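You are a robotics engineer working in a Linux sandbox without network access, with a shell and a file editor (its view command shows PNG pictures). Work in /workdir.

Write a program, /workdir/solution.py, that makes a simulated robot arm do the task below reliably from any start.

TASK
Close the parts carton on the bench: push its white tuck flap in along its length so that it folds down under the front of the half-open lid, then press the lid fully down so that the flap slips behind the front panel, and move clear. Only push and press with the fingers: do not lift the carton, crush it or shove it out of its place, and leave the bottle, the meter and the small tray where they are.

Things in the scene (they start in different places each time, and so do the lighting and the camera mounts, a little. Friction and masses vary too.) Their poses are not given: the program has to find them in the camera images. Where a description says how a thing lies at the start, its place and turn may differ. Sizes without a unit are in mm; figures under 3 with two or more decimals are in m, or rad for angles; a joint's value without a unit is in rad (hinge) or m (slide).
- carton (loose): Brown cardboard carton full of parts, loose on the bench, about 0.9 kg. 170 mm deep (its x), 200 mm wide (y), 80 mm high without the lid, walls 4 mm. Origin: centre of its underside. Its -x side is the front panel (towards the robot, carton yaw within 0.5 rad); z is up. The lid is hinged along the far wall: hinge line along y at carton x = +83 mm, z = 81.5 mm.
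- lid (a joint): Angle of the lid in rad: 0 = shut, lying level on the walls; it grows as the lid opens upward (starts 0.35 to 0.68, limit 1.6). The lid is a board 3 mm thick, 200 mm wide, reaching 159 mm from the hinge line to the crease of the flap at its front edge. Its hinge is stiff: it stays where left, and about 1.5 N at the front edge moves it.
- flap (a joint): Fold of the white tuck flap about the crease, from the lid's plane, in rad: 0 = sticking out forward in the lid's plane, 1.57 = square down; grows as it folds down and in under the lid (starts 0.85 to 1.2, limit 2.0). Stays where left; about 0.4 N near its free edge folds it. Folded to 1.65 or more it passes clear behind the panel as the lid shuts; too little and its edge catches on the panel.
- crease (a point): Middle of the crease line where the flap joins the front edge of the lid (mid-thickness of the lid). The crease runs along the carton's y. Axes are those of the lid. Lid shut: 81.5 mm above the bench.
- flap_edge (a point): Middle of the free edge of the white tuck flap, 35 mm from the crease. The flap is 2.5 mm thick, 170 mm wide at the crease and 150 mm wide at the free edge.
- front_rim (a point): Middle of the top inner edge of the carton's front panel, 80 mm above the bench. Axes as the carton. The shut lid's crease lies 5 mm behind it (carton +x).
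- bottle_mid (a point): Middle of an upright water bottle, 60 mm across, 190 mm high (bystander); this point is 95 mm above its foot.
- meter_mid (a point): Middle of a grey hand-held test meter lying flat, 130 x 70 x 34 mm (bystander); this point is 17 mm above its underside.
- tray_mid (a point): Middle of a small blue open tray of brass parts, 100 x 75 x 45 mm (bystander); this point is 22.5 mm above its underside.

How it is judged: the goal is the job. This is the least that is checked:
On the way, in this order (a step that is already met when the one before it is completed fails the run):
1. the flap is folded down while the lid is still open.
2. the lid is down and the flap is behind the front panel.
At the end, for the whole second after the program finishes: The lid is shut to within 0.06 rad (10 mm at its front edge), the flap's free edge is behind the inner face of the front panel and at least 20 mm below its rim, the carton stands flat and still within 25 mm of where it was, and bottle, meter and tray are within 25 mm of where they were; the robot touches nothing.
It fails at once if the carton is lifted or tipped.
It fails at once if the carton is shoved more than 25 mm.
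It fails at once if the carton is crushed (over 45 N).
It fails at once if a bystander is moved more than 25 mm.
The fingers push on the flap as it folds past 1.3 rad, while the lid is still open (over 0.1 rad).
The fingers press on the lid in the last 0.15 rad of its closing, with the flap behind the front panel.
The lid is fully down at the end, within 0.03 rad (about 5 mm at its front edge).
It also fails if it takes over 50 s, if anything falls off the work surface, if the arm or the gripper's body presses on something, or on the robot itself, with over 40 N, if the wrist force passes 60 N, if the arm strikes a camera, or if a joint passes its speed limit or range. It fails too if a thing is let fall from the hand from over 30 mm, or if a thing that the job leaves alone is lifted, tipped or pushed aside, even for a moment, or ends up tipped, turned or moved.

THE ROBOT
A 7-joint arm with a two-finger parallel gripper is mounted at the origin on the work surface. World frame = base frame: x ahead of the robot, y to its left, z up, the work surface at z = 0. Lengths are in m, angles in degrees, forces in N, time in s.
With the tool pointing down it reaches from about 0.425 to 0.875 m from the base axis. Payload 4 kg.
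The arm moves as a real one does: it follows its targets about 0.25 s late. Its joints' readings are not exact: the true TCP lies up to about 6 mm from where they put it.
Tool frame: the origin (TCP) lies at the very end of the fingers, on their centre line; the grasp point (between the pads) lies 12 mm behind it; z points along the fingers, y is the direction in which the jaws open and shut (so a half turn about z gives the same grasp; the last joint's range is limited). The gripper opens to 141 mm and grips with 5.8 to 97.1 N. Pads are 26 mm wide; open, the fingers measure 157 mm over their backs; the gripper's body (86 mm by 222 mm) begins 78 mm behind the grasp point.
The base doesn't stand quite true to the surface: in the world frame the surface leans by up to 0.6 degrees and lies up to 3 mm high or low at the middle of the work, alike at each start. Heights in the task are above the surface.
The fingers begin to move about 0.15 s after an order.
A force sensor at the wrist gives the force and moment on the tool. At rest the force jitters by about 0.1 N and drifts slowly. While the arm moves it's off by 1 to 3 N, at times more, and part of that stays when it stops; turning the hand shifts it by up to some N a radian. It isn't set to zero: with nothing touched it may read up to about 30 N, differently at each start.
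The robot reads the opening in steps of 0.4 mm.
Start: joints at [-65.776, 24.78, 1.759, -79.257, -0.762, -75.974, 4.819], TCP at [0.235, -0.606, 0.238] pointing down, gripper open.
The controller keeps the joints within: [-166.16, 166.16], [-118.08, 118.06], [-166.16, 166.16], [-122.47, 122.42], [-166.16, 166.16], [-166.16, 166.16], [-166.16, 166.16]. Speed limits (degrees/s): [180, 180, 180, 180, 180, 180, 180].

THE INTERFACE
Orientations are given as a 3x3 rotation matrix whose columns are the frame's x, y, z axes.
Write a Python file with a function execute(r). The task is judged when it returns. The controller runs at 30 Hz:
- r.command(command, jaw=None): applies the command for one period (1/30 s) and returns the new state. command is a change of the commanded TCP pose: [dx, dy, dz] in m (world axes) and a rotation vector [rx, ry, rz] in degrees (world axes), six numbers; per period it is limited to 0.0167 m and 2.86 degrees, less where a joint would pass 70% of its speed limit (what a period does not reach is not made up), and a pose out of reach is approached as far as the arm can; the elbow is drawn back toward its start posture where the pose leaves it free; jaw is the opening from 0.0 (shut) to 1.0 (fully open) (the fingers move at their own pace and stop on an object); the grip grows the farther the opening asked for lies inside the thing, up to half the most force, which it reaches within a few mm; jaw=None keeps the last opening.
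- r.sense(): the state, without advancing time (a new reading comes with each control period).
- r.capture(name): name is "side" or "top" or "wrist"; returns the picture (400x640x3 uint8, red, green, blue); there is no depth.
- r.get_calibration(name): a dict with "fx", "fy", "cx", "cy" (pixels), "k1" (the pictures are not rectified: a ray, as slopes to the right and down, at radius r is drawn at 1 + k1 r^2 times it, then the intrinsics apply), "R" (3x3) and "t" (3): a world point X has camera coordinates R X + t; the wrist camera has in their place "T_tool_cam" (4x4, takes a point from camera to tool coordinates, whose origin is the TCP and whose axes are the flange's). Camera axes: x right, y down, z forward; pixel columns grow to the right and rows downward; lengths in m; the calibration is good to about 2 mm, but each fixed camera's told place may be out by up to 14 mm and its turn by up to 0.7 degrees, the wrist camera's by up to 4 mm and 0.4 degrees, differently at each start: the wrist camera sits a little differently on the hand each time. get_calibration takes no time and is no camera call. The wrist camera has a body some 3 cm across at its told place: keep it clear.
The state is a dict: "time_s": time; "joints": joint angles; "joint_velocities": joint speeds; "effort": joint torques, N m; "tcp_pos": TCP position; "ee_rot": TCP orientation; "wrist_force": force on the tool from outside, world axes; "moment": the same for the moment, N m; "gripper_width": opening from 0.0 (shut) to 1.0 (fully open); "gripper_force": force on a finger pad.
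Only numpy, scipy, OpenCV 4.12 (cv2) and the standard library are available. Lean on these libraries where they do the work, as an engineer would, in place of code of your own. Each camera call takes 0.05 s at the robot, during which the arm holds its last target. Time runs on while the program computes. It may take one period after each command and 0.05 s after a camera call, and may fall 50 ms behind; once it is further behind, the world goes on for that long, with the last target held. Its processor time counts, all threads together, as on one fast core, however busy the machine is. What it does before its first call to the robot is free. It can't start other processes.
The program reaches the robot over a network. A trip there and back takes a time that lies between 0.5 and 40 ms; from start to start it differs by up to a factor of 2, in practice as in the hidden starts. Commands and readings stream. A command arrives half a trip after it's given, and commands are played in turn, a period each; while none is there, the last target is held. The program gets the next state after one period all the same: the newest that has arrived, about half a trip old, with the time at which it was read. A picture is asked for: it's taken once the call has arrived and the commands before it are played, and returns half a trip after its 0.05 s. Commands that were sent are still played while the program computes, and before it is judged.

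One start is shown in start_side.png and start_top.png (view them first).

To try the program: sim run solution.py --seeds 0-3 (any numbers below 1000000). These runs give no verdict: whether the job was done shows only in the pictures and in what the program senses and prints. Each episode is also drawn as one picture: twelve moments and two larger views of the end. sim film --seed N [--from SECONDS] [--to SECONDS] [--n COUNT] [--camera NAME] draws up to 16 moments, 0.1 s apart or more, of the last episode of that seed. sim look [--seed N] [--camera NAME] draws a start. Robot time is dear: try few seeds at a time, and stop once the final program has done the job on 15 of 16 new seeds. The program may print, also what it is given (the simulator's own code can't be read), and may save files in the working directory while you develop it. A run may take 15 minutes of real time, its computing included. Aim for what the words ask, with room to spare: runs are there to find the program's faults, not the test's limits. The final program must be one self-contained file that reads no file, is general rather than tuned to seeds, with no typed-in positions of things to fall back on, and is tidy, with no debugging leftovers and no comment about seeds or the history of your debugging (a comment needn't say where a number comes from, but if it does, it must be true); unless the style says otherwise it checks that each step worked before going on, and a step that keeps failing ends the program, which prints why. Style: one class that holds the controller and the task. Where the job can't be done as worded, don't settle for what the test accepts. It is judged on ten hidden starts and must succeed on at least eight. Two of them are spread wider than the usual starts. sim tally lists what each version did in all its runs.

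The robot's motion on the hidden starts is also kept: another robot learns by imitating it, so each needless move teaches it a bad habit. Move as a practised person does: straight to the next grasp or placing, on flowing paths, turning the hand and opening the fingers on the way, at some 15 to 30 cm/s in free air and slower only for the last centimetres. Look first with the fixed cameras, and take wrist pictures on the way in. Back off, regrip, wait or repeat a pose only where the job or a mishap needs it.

View /workdir/start_side.png

View /workdir/start_top.png

```bash
cd /workdir; ls -la; sim --help; nproc; python3 -c "import cv2,scipy,numpy;print(cv2.__version__,scipy.__version__,numpy.__version__)"; python3 -c "import matplotlib"
```

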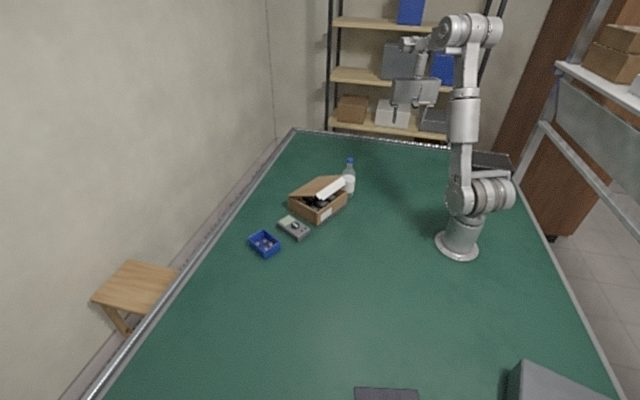

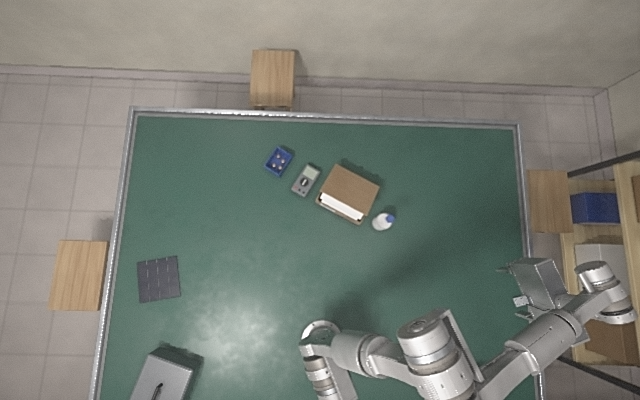

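```text
total 696
drwxr-xr-x  3 agent agent   4096 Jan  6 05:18 .
drwxr-xr-x 23 root  root    4096 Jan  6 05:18 ..
drwxr-xr-x  2 agent agent   4096 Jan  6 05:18 pics
-rw-r--r--  1 agent agent 350351 Jan  1  1970 start_side.png
-rw-r--r--  1 agent agent 344100 Jan  1  1970 start_top.png
usage: sim [-h] {run,look,film,tally} ...

positional arguments:
  {run,look,film,tally}

options:
  -h, --help            show this help message and exit
4
4.12.0 1.16.1 2.3.5
Traceback (most recent call last):
  File "<string>", line 1, in <module>
    import matplotlib
ModuleNotFoundError: No module named 'matplotlib'
```

```bash
cd /workdir; sim run --help; sim look --help; sim film --help; sim tally; ls pics
cat > probe.py <<'E'
import numpy as np, cv2, pickle, os, time
def execute(r):
    s=r.sense(); print(s)
    d={'s':s}
    for n in ('side','top','wrist'):
        d[n]=(r.capture(n), r.get_calibration(n)); print(n,d[n][1])
    os.makedirs('data',exist_ok=True)
    pickle.dump(d,open('data/p_%d.pkl'%(time.time()*1000),'wb'))
E
sim run probe.py --seeds 0; ls data pics
```

```text
usage: sim run [-h] [--seeds SEEDS] [--film] program

positional arguments:
  program

options:
  -h, --help     show this help message and exit
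  --seeds SEEDS
  --film
usage: sim look [-h] [--seed SEED] [--camera CAMERA]

options:
  -h, --help       show this help message and exit
  --seed SEED
  --camera CAMERA
usage: sim film [-h] [--seed SEED] [--from START] [--to STOP] [--n N]
                [--camera CAMERA]

options:
  -h, --help       show this help message and exit
  --seed SEED
  --from START
  --to STOP
  --n N
  --camera CAMERA
no runs yet
seed 0: ran (1.51 s)
  peaks (forces smoothed over 0.04 s; joint_speed as a share of its limit): {'wrist_N': 0.62, 'joint_speed': 0.0}
  printed:
    {'time_s': 0.0, 'joints': array([-65.61482217,  24.78078494,   1.95229127, -79.26295624,
            -0.76246725, -76.04485008,   4.91943205]), 'joint_velocities': array([-0.25990056, -0.0138652 , -0.06132051,  0.04334921,  0.00242535,
            0.03892024,  0.12753524]), 'effort': array([-7.19207783e-01, -4.39696580e+01, -2.12572409e+00,  1.88552130e+01,
           -1.60397944e+00, -1.10334594e-01,  7.05209161e-03]), 'tcp_pos': array([ 0.23836233, -0.60443102,  0.23829096]), 'ee_rot': array([[ 3.65255704e-01, -9.30907003e-01,  6.50084623e-04],
           [-9.30906158e-01, -3.65254135e-01,  1.77258694e-03],
           [-1.41266750e-03, -1.25261527e-03, -9.99998218e-01]]), 'wrist_force': array([  8.6962034 ,  17.02942007, -28.544392  ]), 'moment': array([ 0.55307337, -0.02139225,  0.15358089]), 'gripper_force': 0.0, 'gripper_width': 0.999722459436379}
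    side {'fx': 298.28480298131274, 'fy': 298.28480298131274, 'cx': 319.59280291481616, 'cy': 200.1207664757322, 'k1': -0.008330761453058517, 'R': array([[-0.96681035, -0.25523531,  0.01151931],
           [-0.16438465,  0.58689477, -0.79280023],
           [ 0.19558999, -0.76838107, -0.60937271]]), 't': array([0.55614718, 0.15807531, 1.14261681])}
    top {'fx': 305.62311689723293, 'fy': 305.62311689723293, 'cx': 314.89185028439164, 'cy': 199.1659857533933, 'k1': 0.00321917972506919, 'R': array([[-0.01296417, -0.99989677, -0.00619475],
           [-0.98218042,  0.01389564, -0.1874261 ],
           [ 0.18749283,  0.00365454, -0.98225917]]), 't': array([0.04436702, 0.58266193, 1.15845375])}
    wrist {'fx': 299.37085140865554, 'fy': 299.37085140865554, 'cx': 315.55688826788037, 'cy': 200.02134786123102, 'k1': -0.014440165798669462, 'T_tool_cam': array([[ 2.88356717e-04, -9.72024834e-01, -2.34877925e-01,
             7.32508523e-02],
           [ 9.99999930e-01,  2.23870701e-04,  3.01215263e-04,
             2.40601559e-02],
           [-2.40206430e-04, -2.34877996e-01,  9.72024830e-01,
            -1.96434149e-01],
           [ 0.00000000e+00,  0.00000000e+00,  0.00000000e+00,
             1.00000000e+00]])}
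1 run
data:
p_1799212712414.pkl

pics:
```

```bash
cd /workdir; sed -i 's/print(s)/pass/; s/; print(n,d\[n\]\[1\])//' probe.py; sim run probe.py --seeds 1-11 | tail -3; ls data pics
cat > mont.py <<'E'
import pickle,glob,cv2,numpy as np
fs=sorted(glob.glob('data/p_*.pkl'))
for cam,(x0,y0,w,h) in {'top':(220,100,220,170),'side':(220,130,220,170)}.items():
    t=[cv2.resize(pickle.load(open(f,'rb'))[cam][0][y0:y0+h,x0:x0+w,::-1],None,fx=2,fy=2,interpolation=cv2.INTER_CUBIC) for f in fs]
    cv2.imwrite(f'm_{cam}.png',np.vstack([np.hstack(t[i:i+4]) for i in range(0,12,4)]))
cv2.imwrite('w.png',pickle.load(open(fs[0],'rb'))['wrist'][0][:,:,::-1])
E
python3 mont.py
```

View /workdir/m_top.png

View /workdir/m_side.png

View /workdir/w.png

```text
seed 11: ran (1.5 s)
  peaks (forces smoothed over 0.04 s; joint_speed as a share of its limit): {'wrist_N': 0.62, 'joint_speed': 0.0}
11 run
data:
p_1799212712414.pkl
p_1799212727052.pkl
p_1799212727066.pkl
p_1799212727102.pkl
p_1799212727199.pkl
p_1799212729801.pkl
p_1799212729808.pkl
p_1799212729813.pkl
p_1799212729826.pkl
p_1799212732053.pkl
p_1799212732084.pkl
p_1799212732085.pkl

pics:
```

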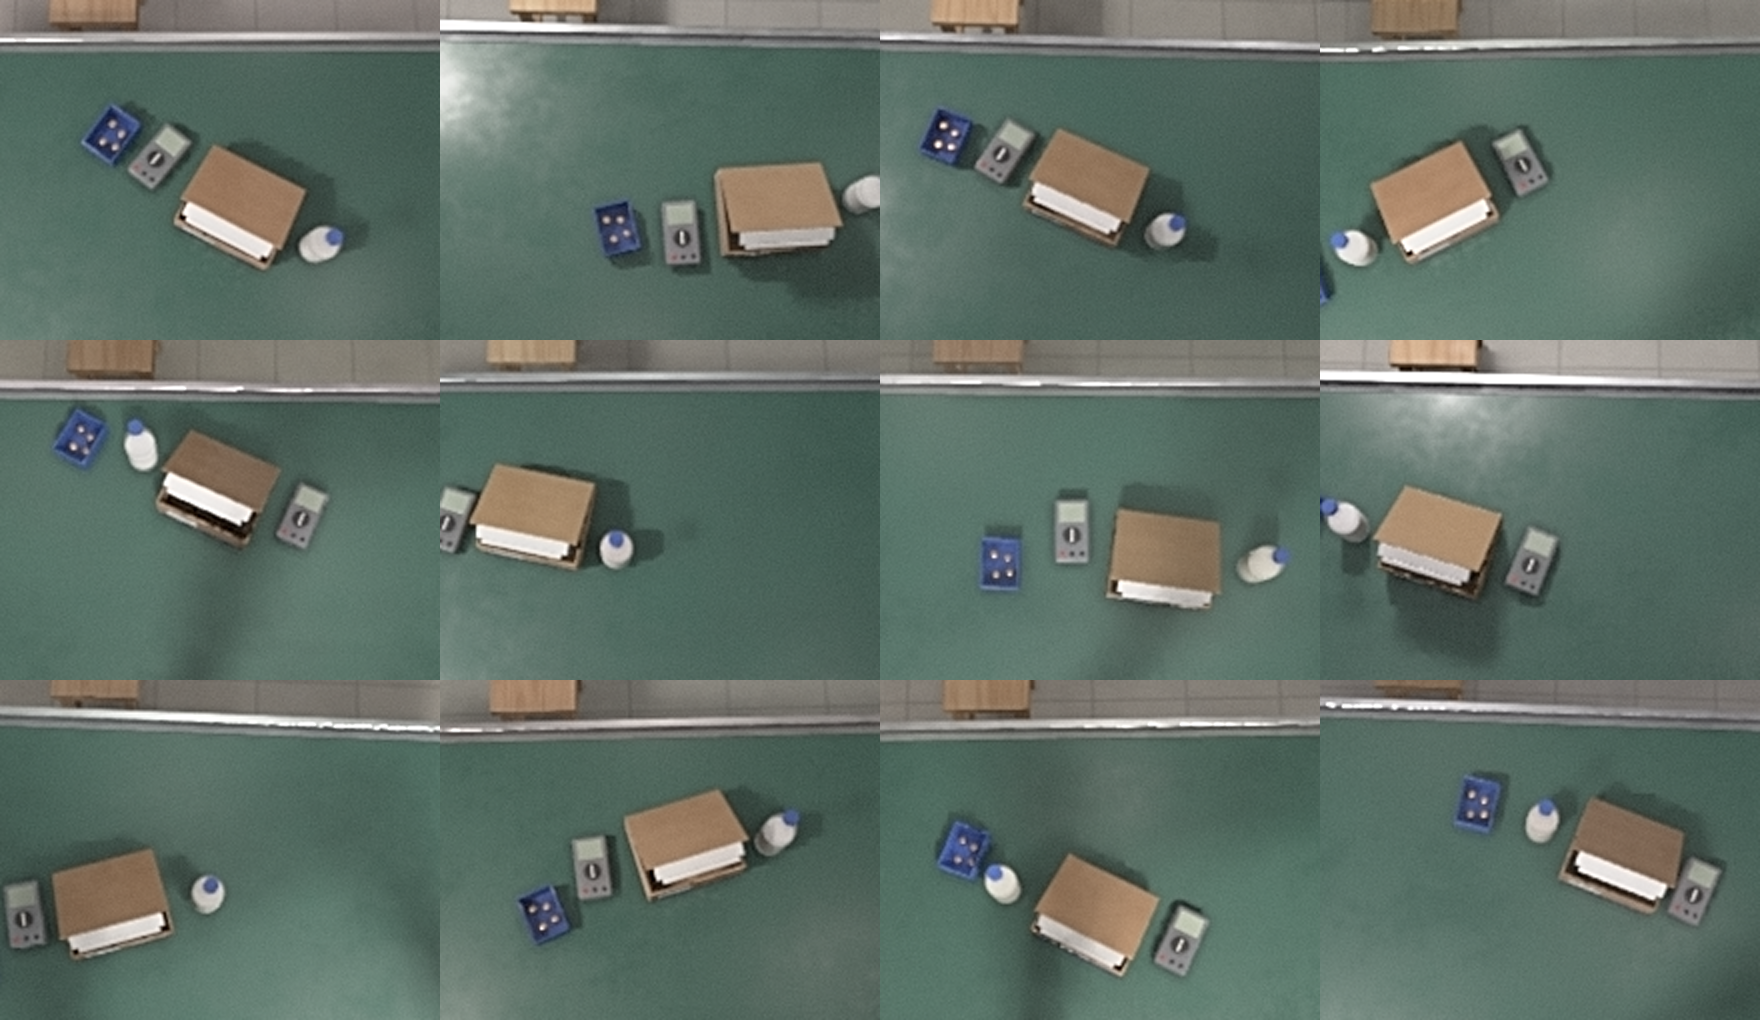

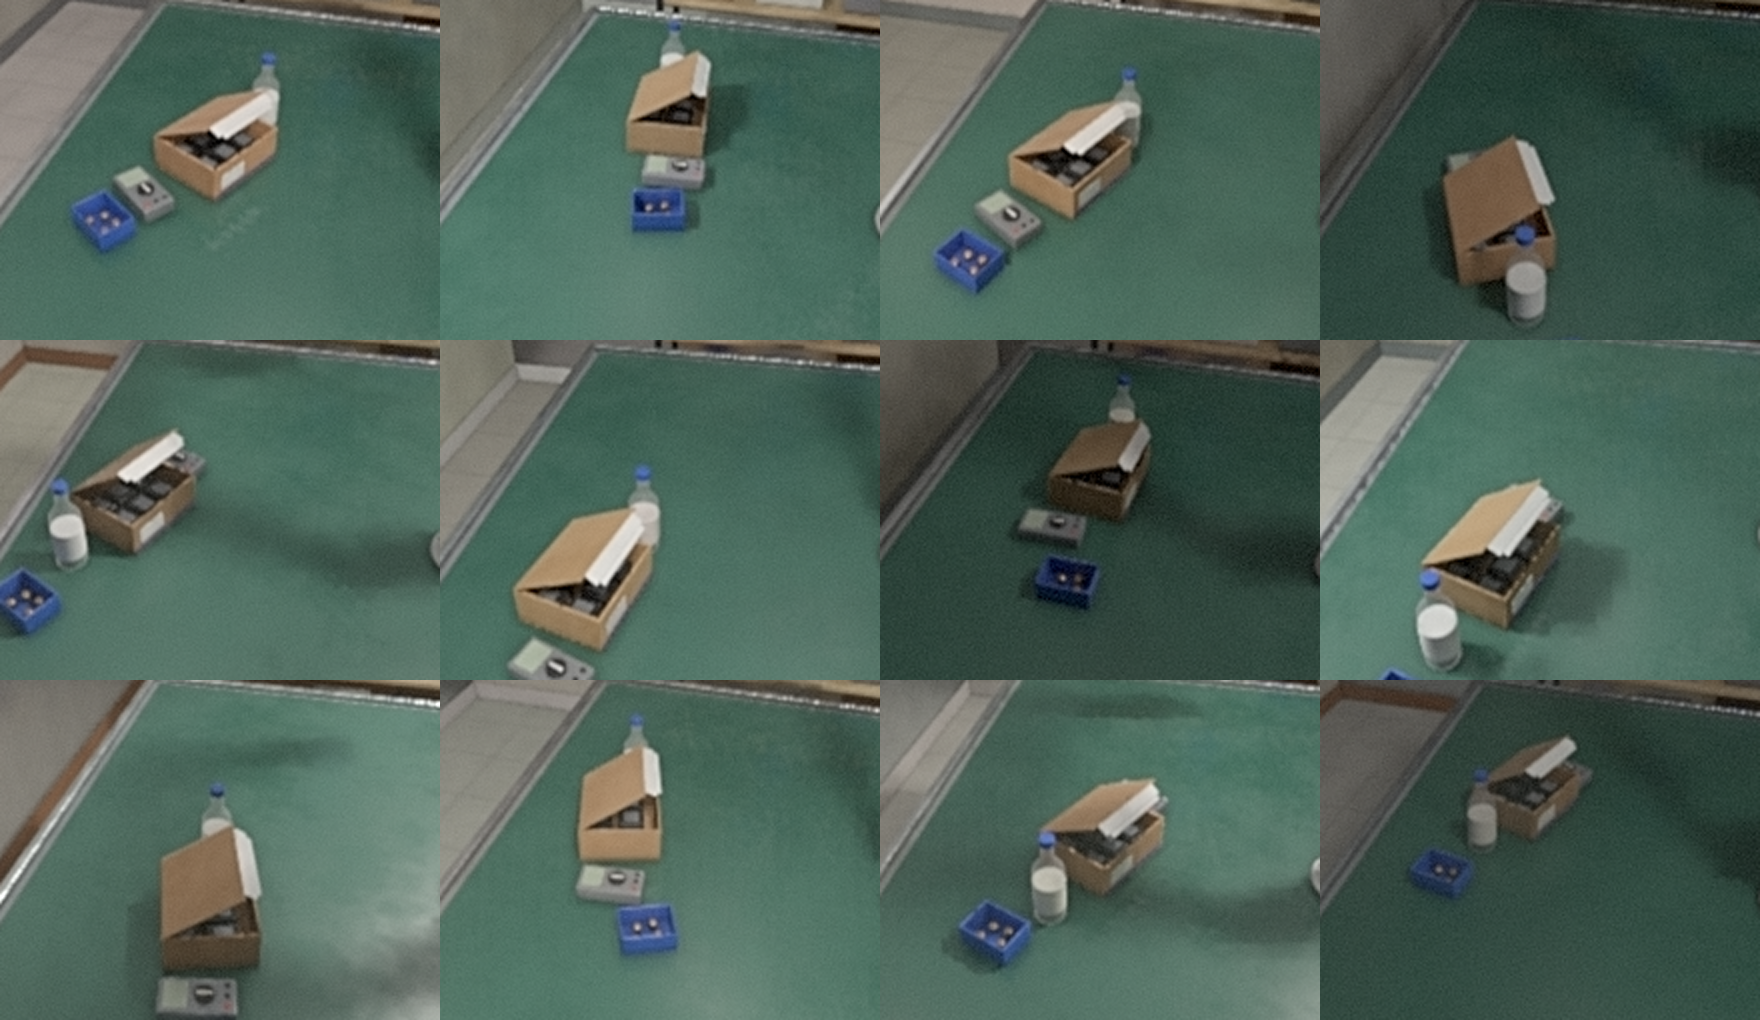

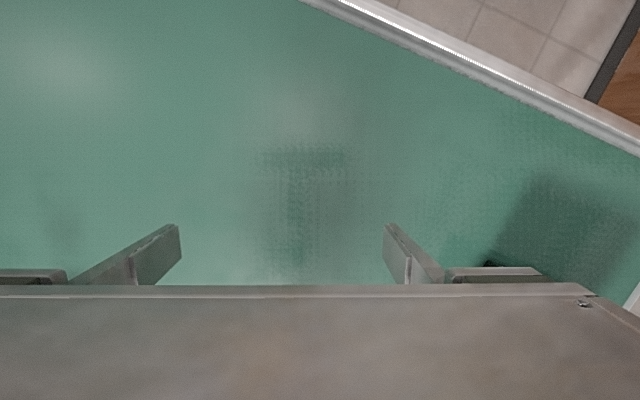

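```bash
cd /workdir; cat > fing.py <<'E'
import pickle,glob,cv2,numpy as np
np.set_printoptions(precision=4,suppress=True)
fs=sorted(glob.glob('data/p_*.pkl'))
T=[]
for f in fs:
    d=pickle.load(open(f,'rb')); im,c=d['wrist']; M=c['T_tool_cam']
    print(M[:3,3],M[:3,2],[round(c[k],3) for k in('fx','cx','cy','k1')],d['s']['tcp_pos'], -d['top'][1]['R'].T@d['top'][1]['t'], -d['side'][1]['R'].T@d['side'][1]['t'])
    def pr(P):
        q=(np.array(P)-M[:3,3])@M[:3,:3]; s=q[:2]/q[2]; s=s*(1+c['k1']*s@s); return s*c['fx']+[c['cx'],c['cy']]
    row=[]
    for sg,x0 in((-1,120),(1,360)):
        cr=cv2.resize(im[210:290,x0:x0+80,::-1],None,fx=4,fy=4,interpolation=cv2.INTER_CUBIC)
        for x in(-.013,.013):
            p=(pr([x,sg*.0705,0])-[x0,210]+.5)*4
            cv2.circle(cr,tuple(int(v) for v in p),2,(0,0,255),-1)
        row.append(cr)
    T.append(np.hstack(row))
cv2.imwrite('f.png',np.vstack([np.hstack(T[i:i+3]) for i in range(0,12,3)]))
E
python3 fing.py; sim look --seed 0 --camera wrist; sim look --seed 0 --camera foo
```

View /workdir/f.png

```text
[ 0.0733  0.0241 -0.1964] [-0.2349  0.0003  0.972 ] [299.371, 315.557, 200.021, -0.014] [ 0.2384 -0.6044  0.2383] [0.3557 0.032  1.2474] [0.3402 0.9271 0.8152]
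[ 0.0732  0.0241 -0.1964] [-0.2349  0.0003  0.972 ] [299.371, 315.557, 200.021, -0.014] [ 0.2384 -0.6044  0.2383] [0.3586 0.0423 1.2757] [0.3195 0.9586 0.8197]
[ 0.0732  0.0241 -0.1964] [-0.2349  0.0003  0.972 ] [299.371, 315.557, 200.021, -0.014] [ 0.2384 -0.6044  0.2383] [0.3465 0.0585 1.2765] [0.3382 0.9492 0.8539]
[ 0.0733  0.0241 -0.1964] [-0.2349  0.0003  0.972 ] [299.371, 315.557, 200.021, -0.014] [ 0.2384 -0.6044  0.2383] [0.3281 0.0455 1.262 ] [0.3399 0.9405 0.8307]
[ 0.0733  0.0241 -0.1964] [-0.2349  0.0003  0.972 ] [299.371, 315.557, 200.021, -0.014] [ 0.2384 -0.6044  0.2383] [0.3308 0.0313 1.2618] [0.355  0.9105 0.8453]
[ 0.0732  0.0241 -0.1964] [-0.2349  0.0003  0.972 ] [299.371, 315.557, 200.021, -0.014] [ 0.2384 -0.6044  0.2383] [0.3423 0.0548 1.2521] [0.3184 0.9364 0.8404]
[ 0.0733  0.0241 -0.1964] [-0.2349  0.0003  0.972 ] [299.371, 315.557, 200.021, -0.014] [ 0.2384 -0.6044  0.2383] [0.3659 0.0308 1.2602] [0.3369 0.9351 0.8348]
[ 0.0733  0.0241 -0.1964] [-0.2349  0.0003  0.972 ] [299.371, 315.557, 200.021, -0.014] [ 0.2384 -0.6044  0.2383] [0.323  0.032  1.2479] [0.3196 0.9272 0.8404]
[ 0.0732  0.0241 -0.1964] [-0.2349  0.0003  0.972 ] [299.371, 315.557, 200.021, -0.014] [ 0.2384 -0.6045  0.2383] [0.3641 0.0475 1.2648] [0.3522 0.924  0.8595]
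[ 0.0732  0.0241 -0.1964] [-0.2349  0.0003  0.972 ] [299.371, 315.557, 200.021, -0.014] [ 0.2384 -0.6044  0.2383] [0.3477 0.0466 1.2708] [0.3517 0.9461 0.8354]
[ 0.0732  0.0241 -0.1964] [-0.2349  0.0003  0.972 ] [299.371, 315.557, 200.021, -0.014] [ 0.2384 -0.6044  0.2383] [0.3348 0.0345 1.2758] [0.3494 0.9239 0.8665]
[ 0.0733  0.0241 -0.1964] [-0.2349  0.0003  0.972 ] [299.371, 315.557, 200.021, -0.014] [ 0.2384 -0.6044  0.2383] [0.3696 0.0283 1.2741] [0.3563 0.9526 0.8598]
picture: /workdir/pics/look_1.png
refused: cameras: side, top, wrist
```

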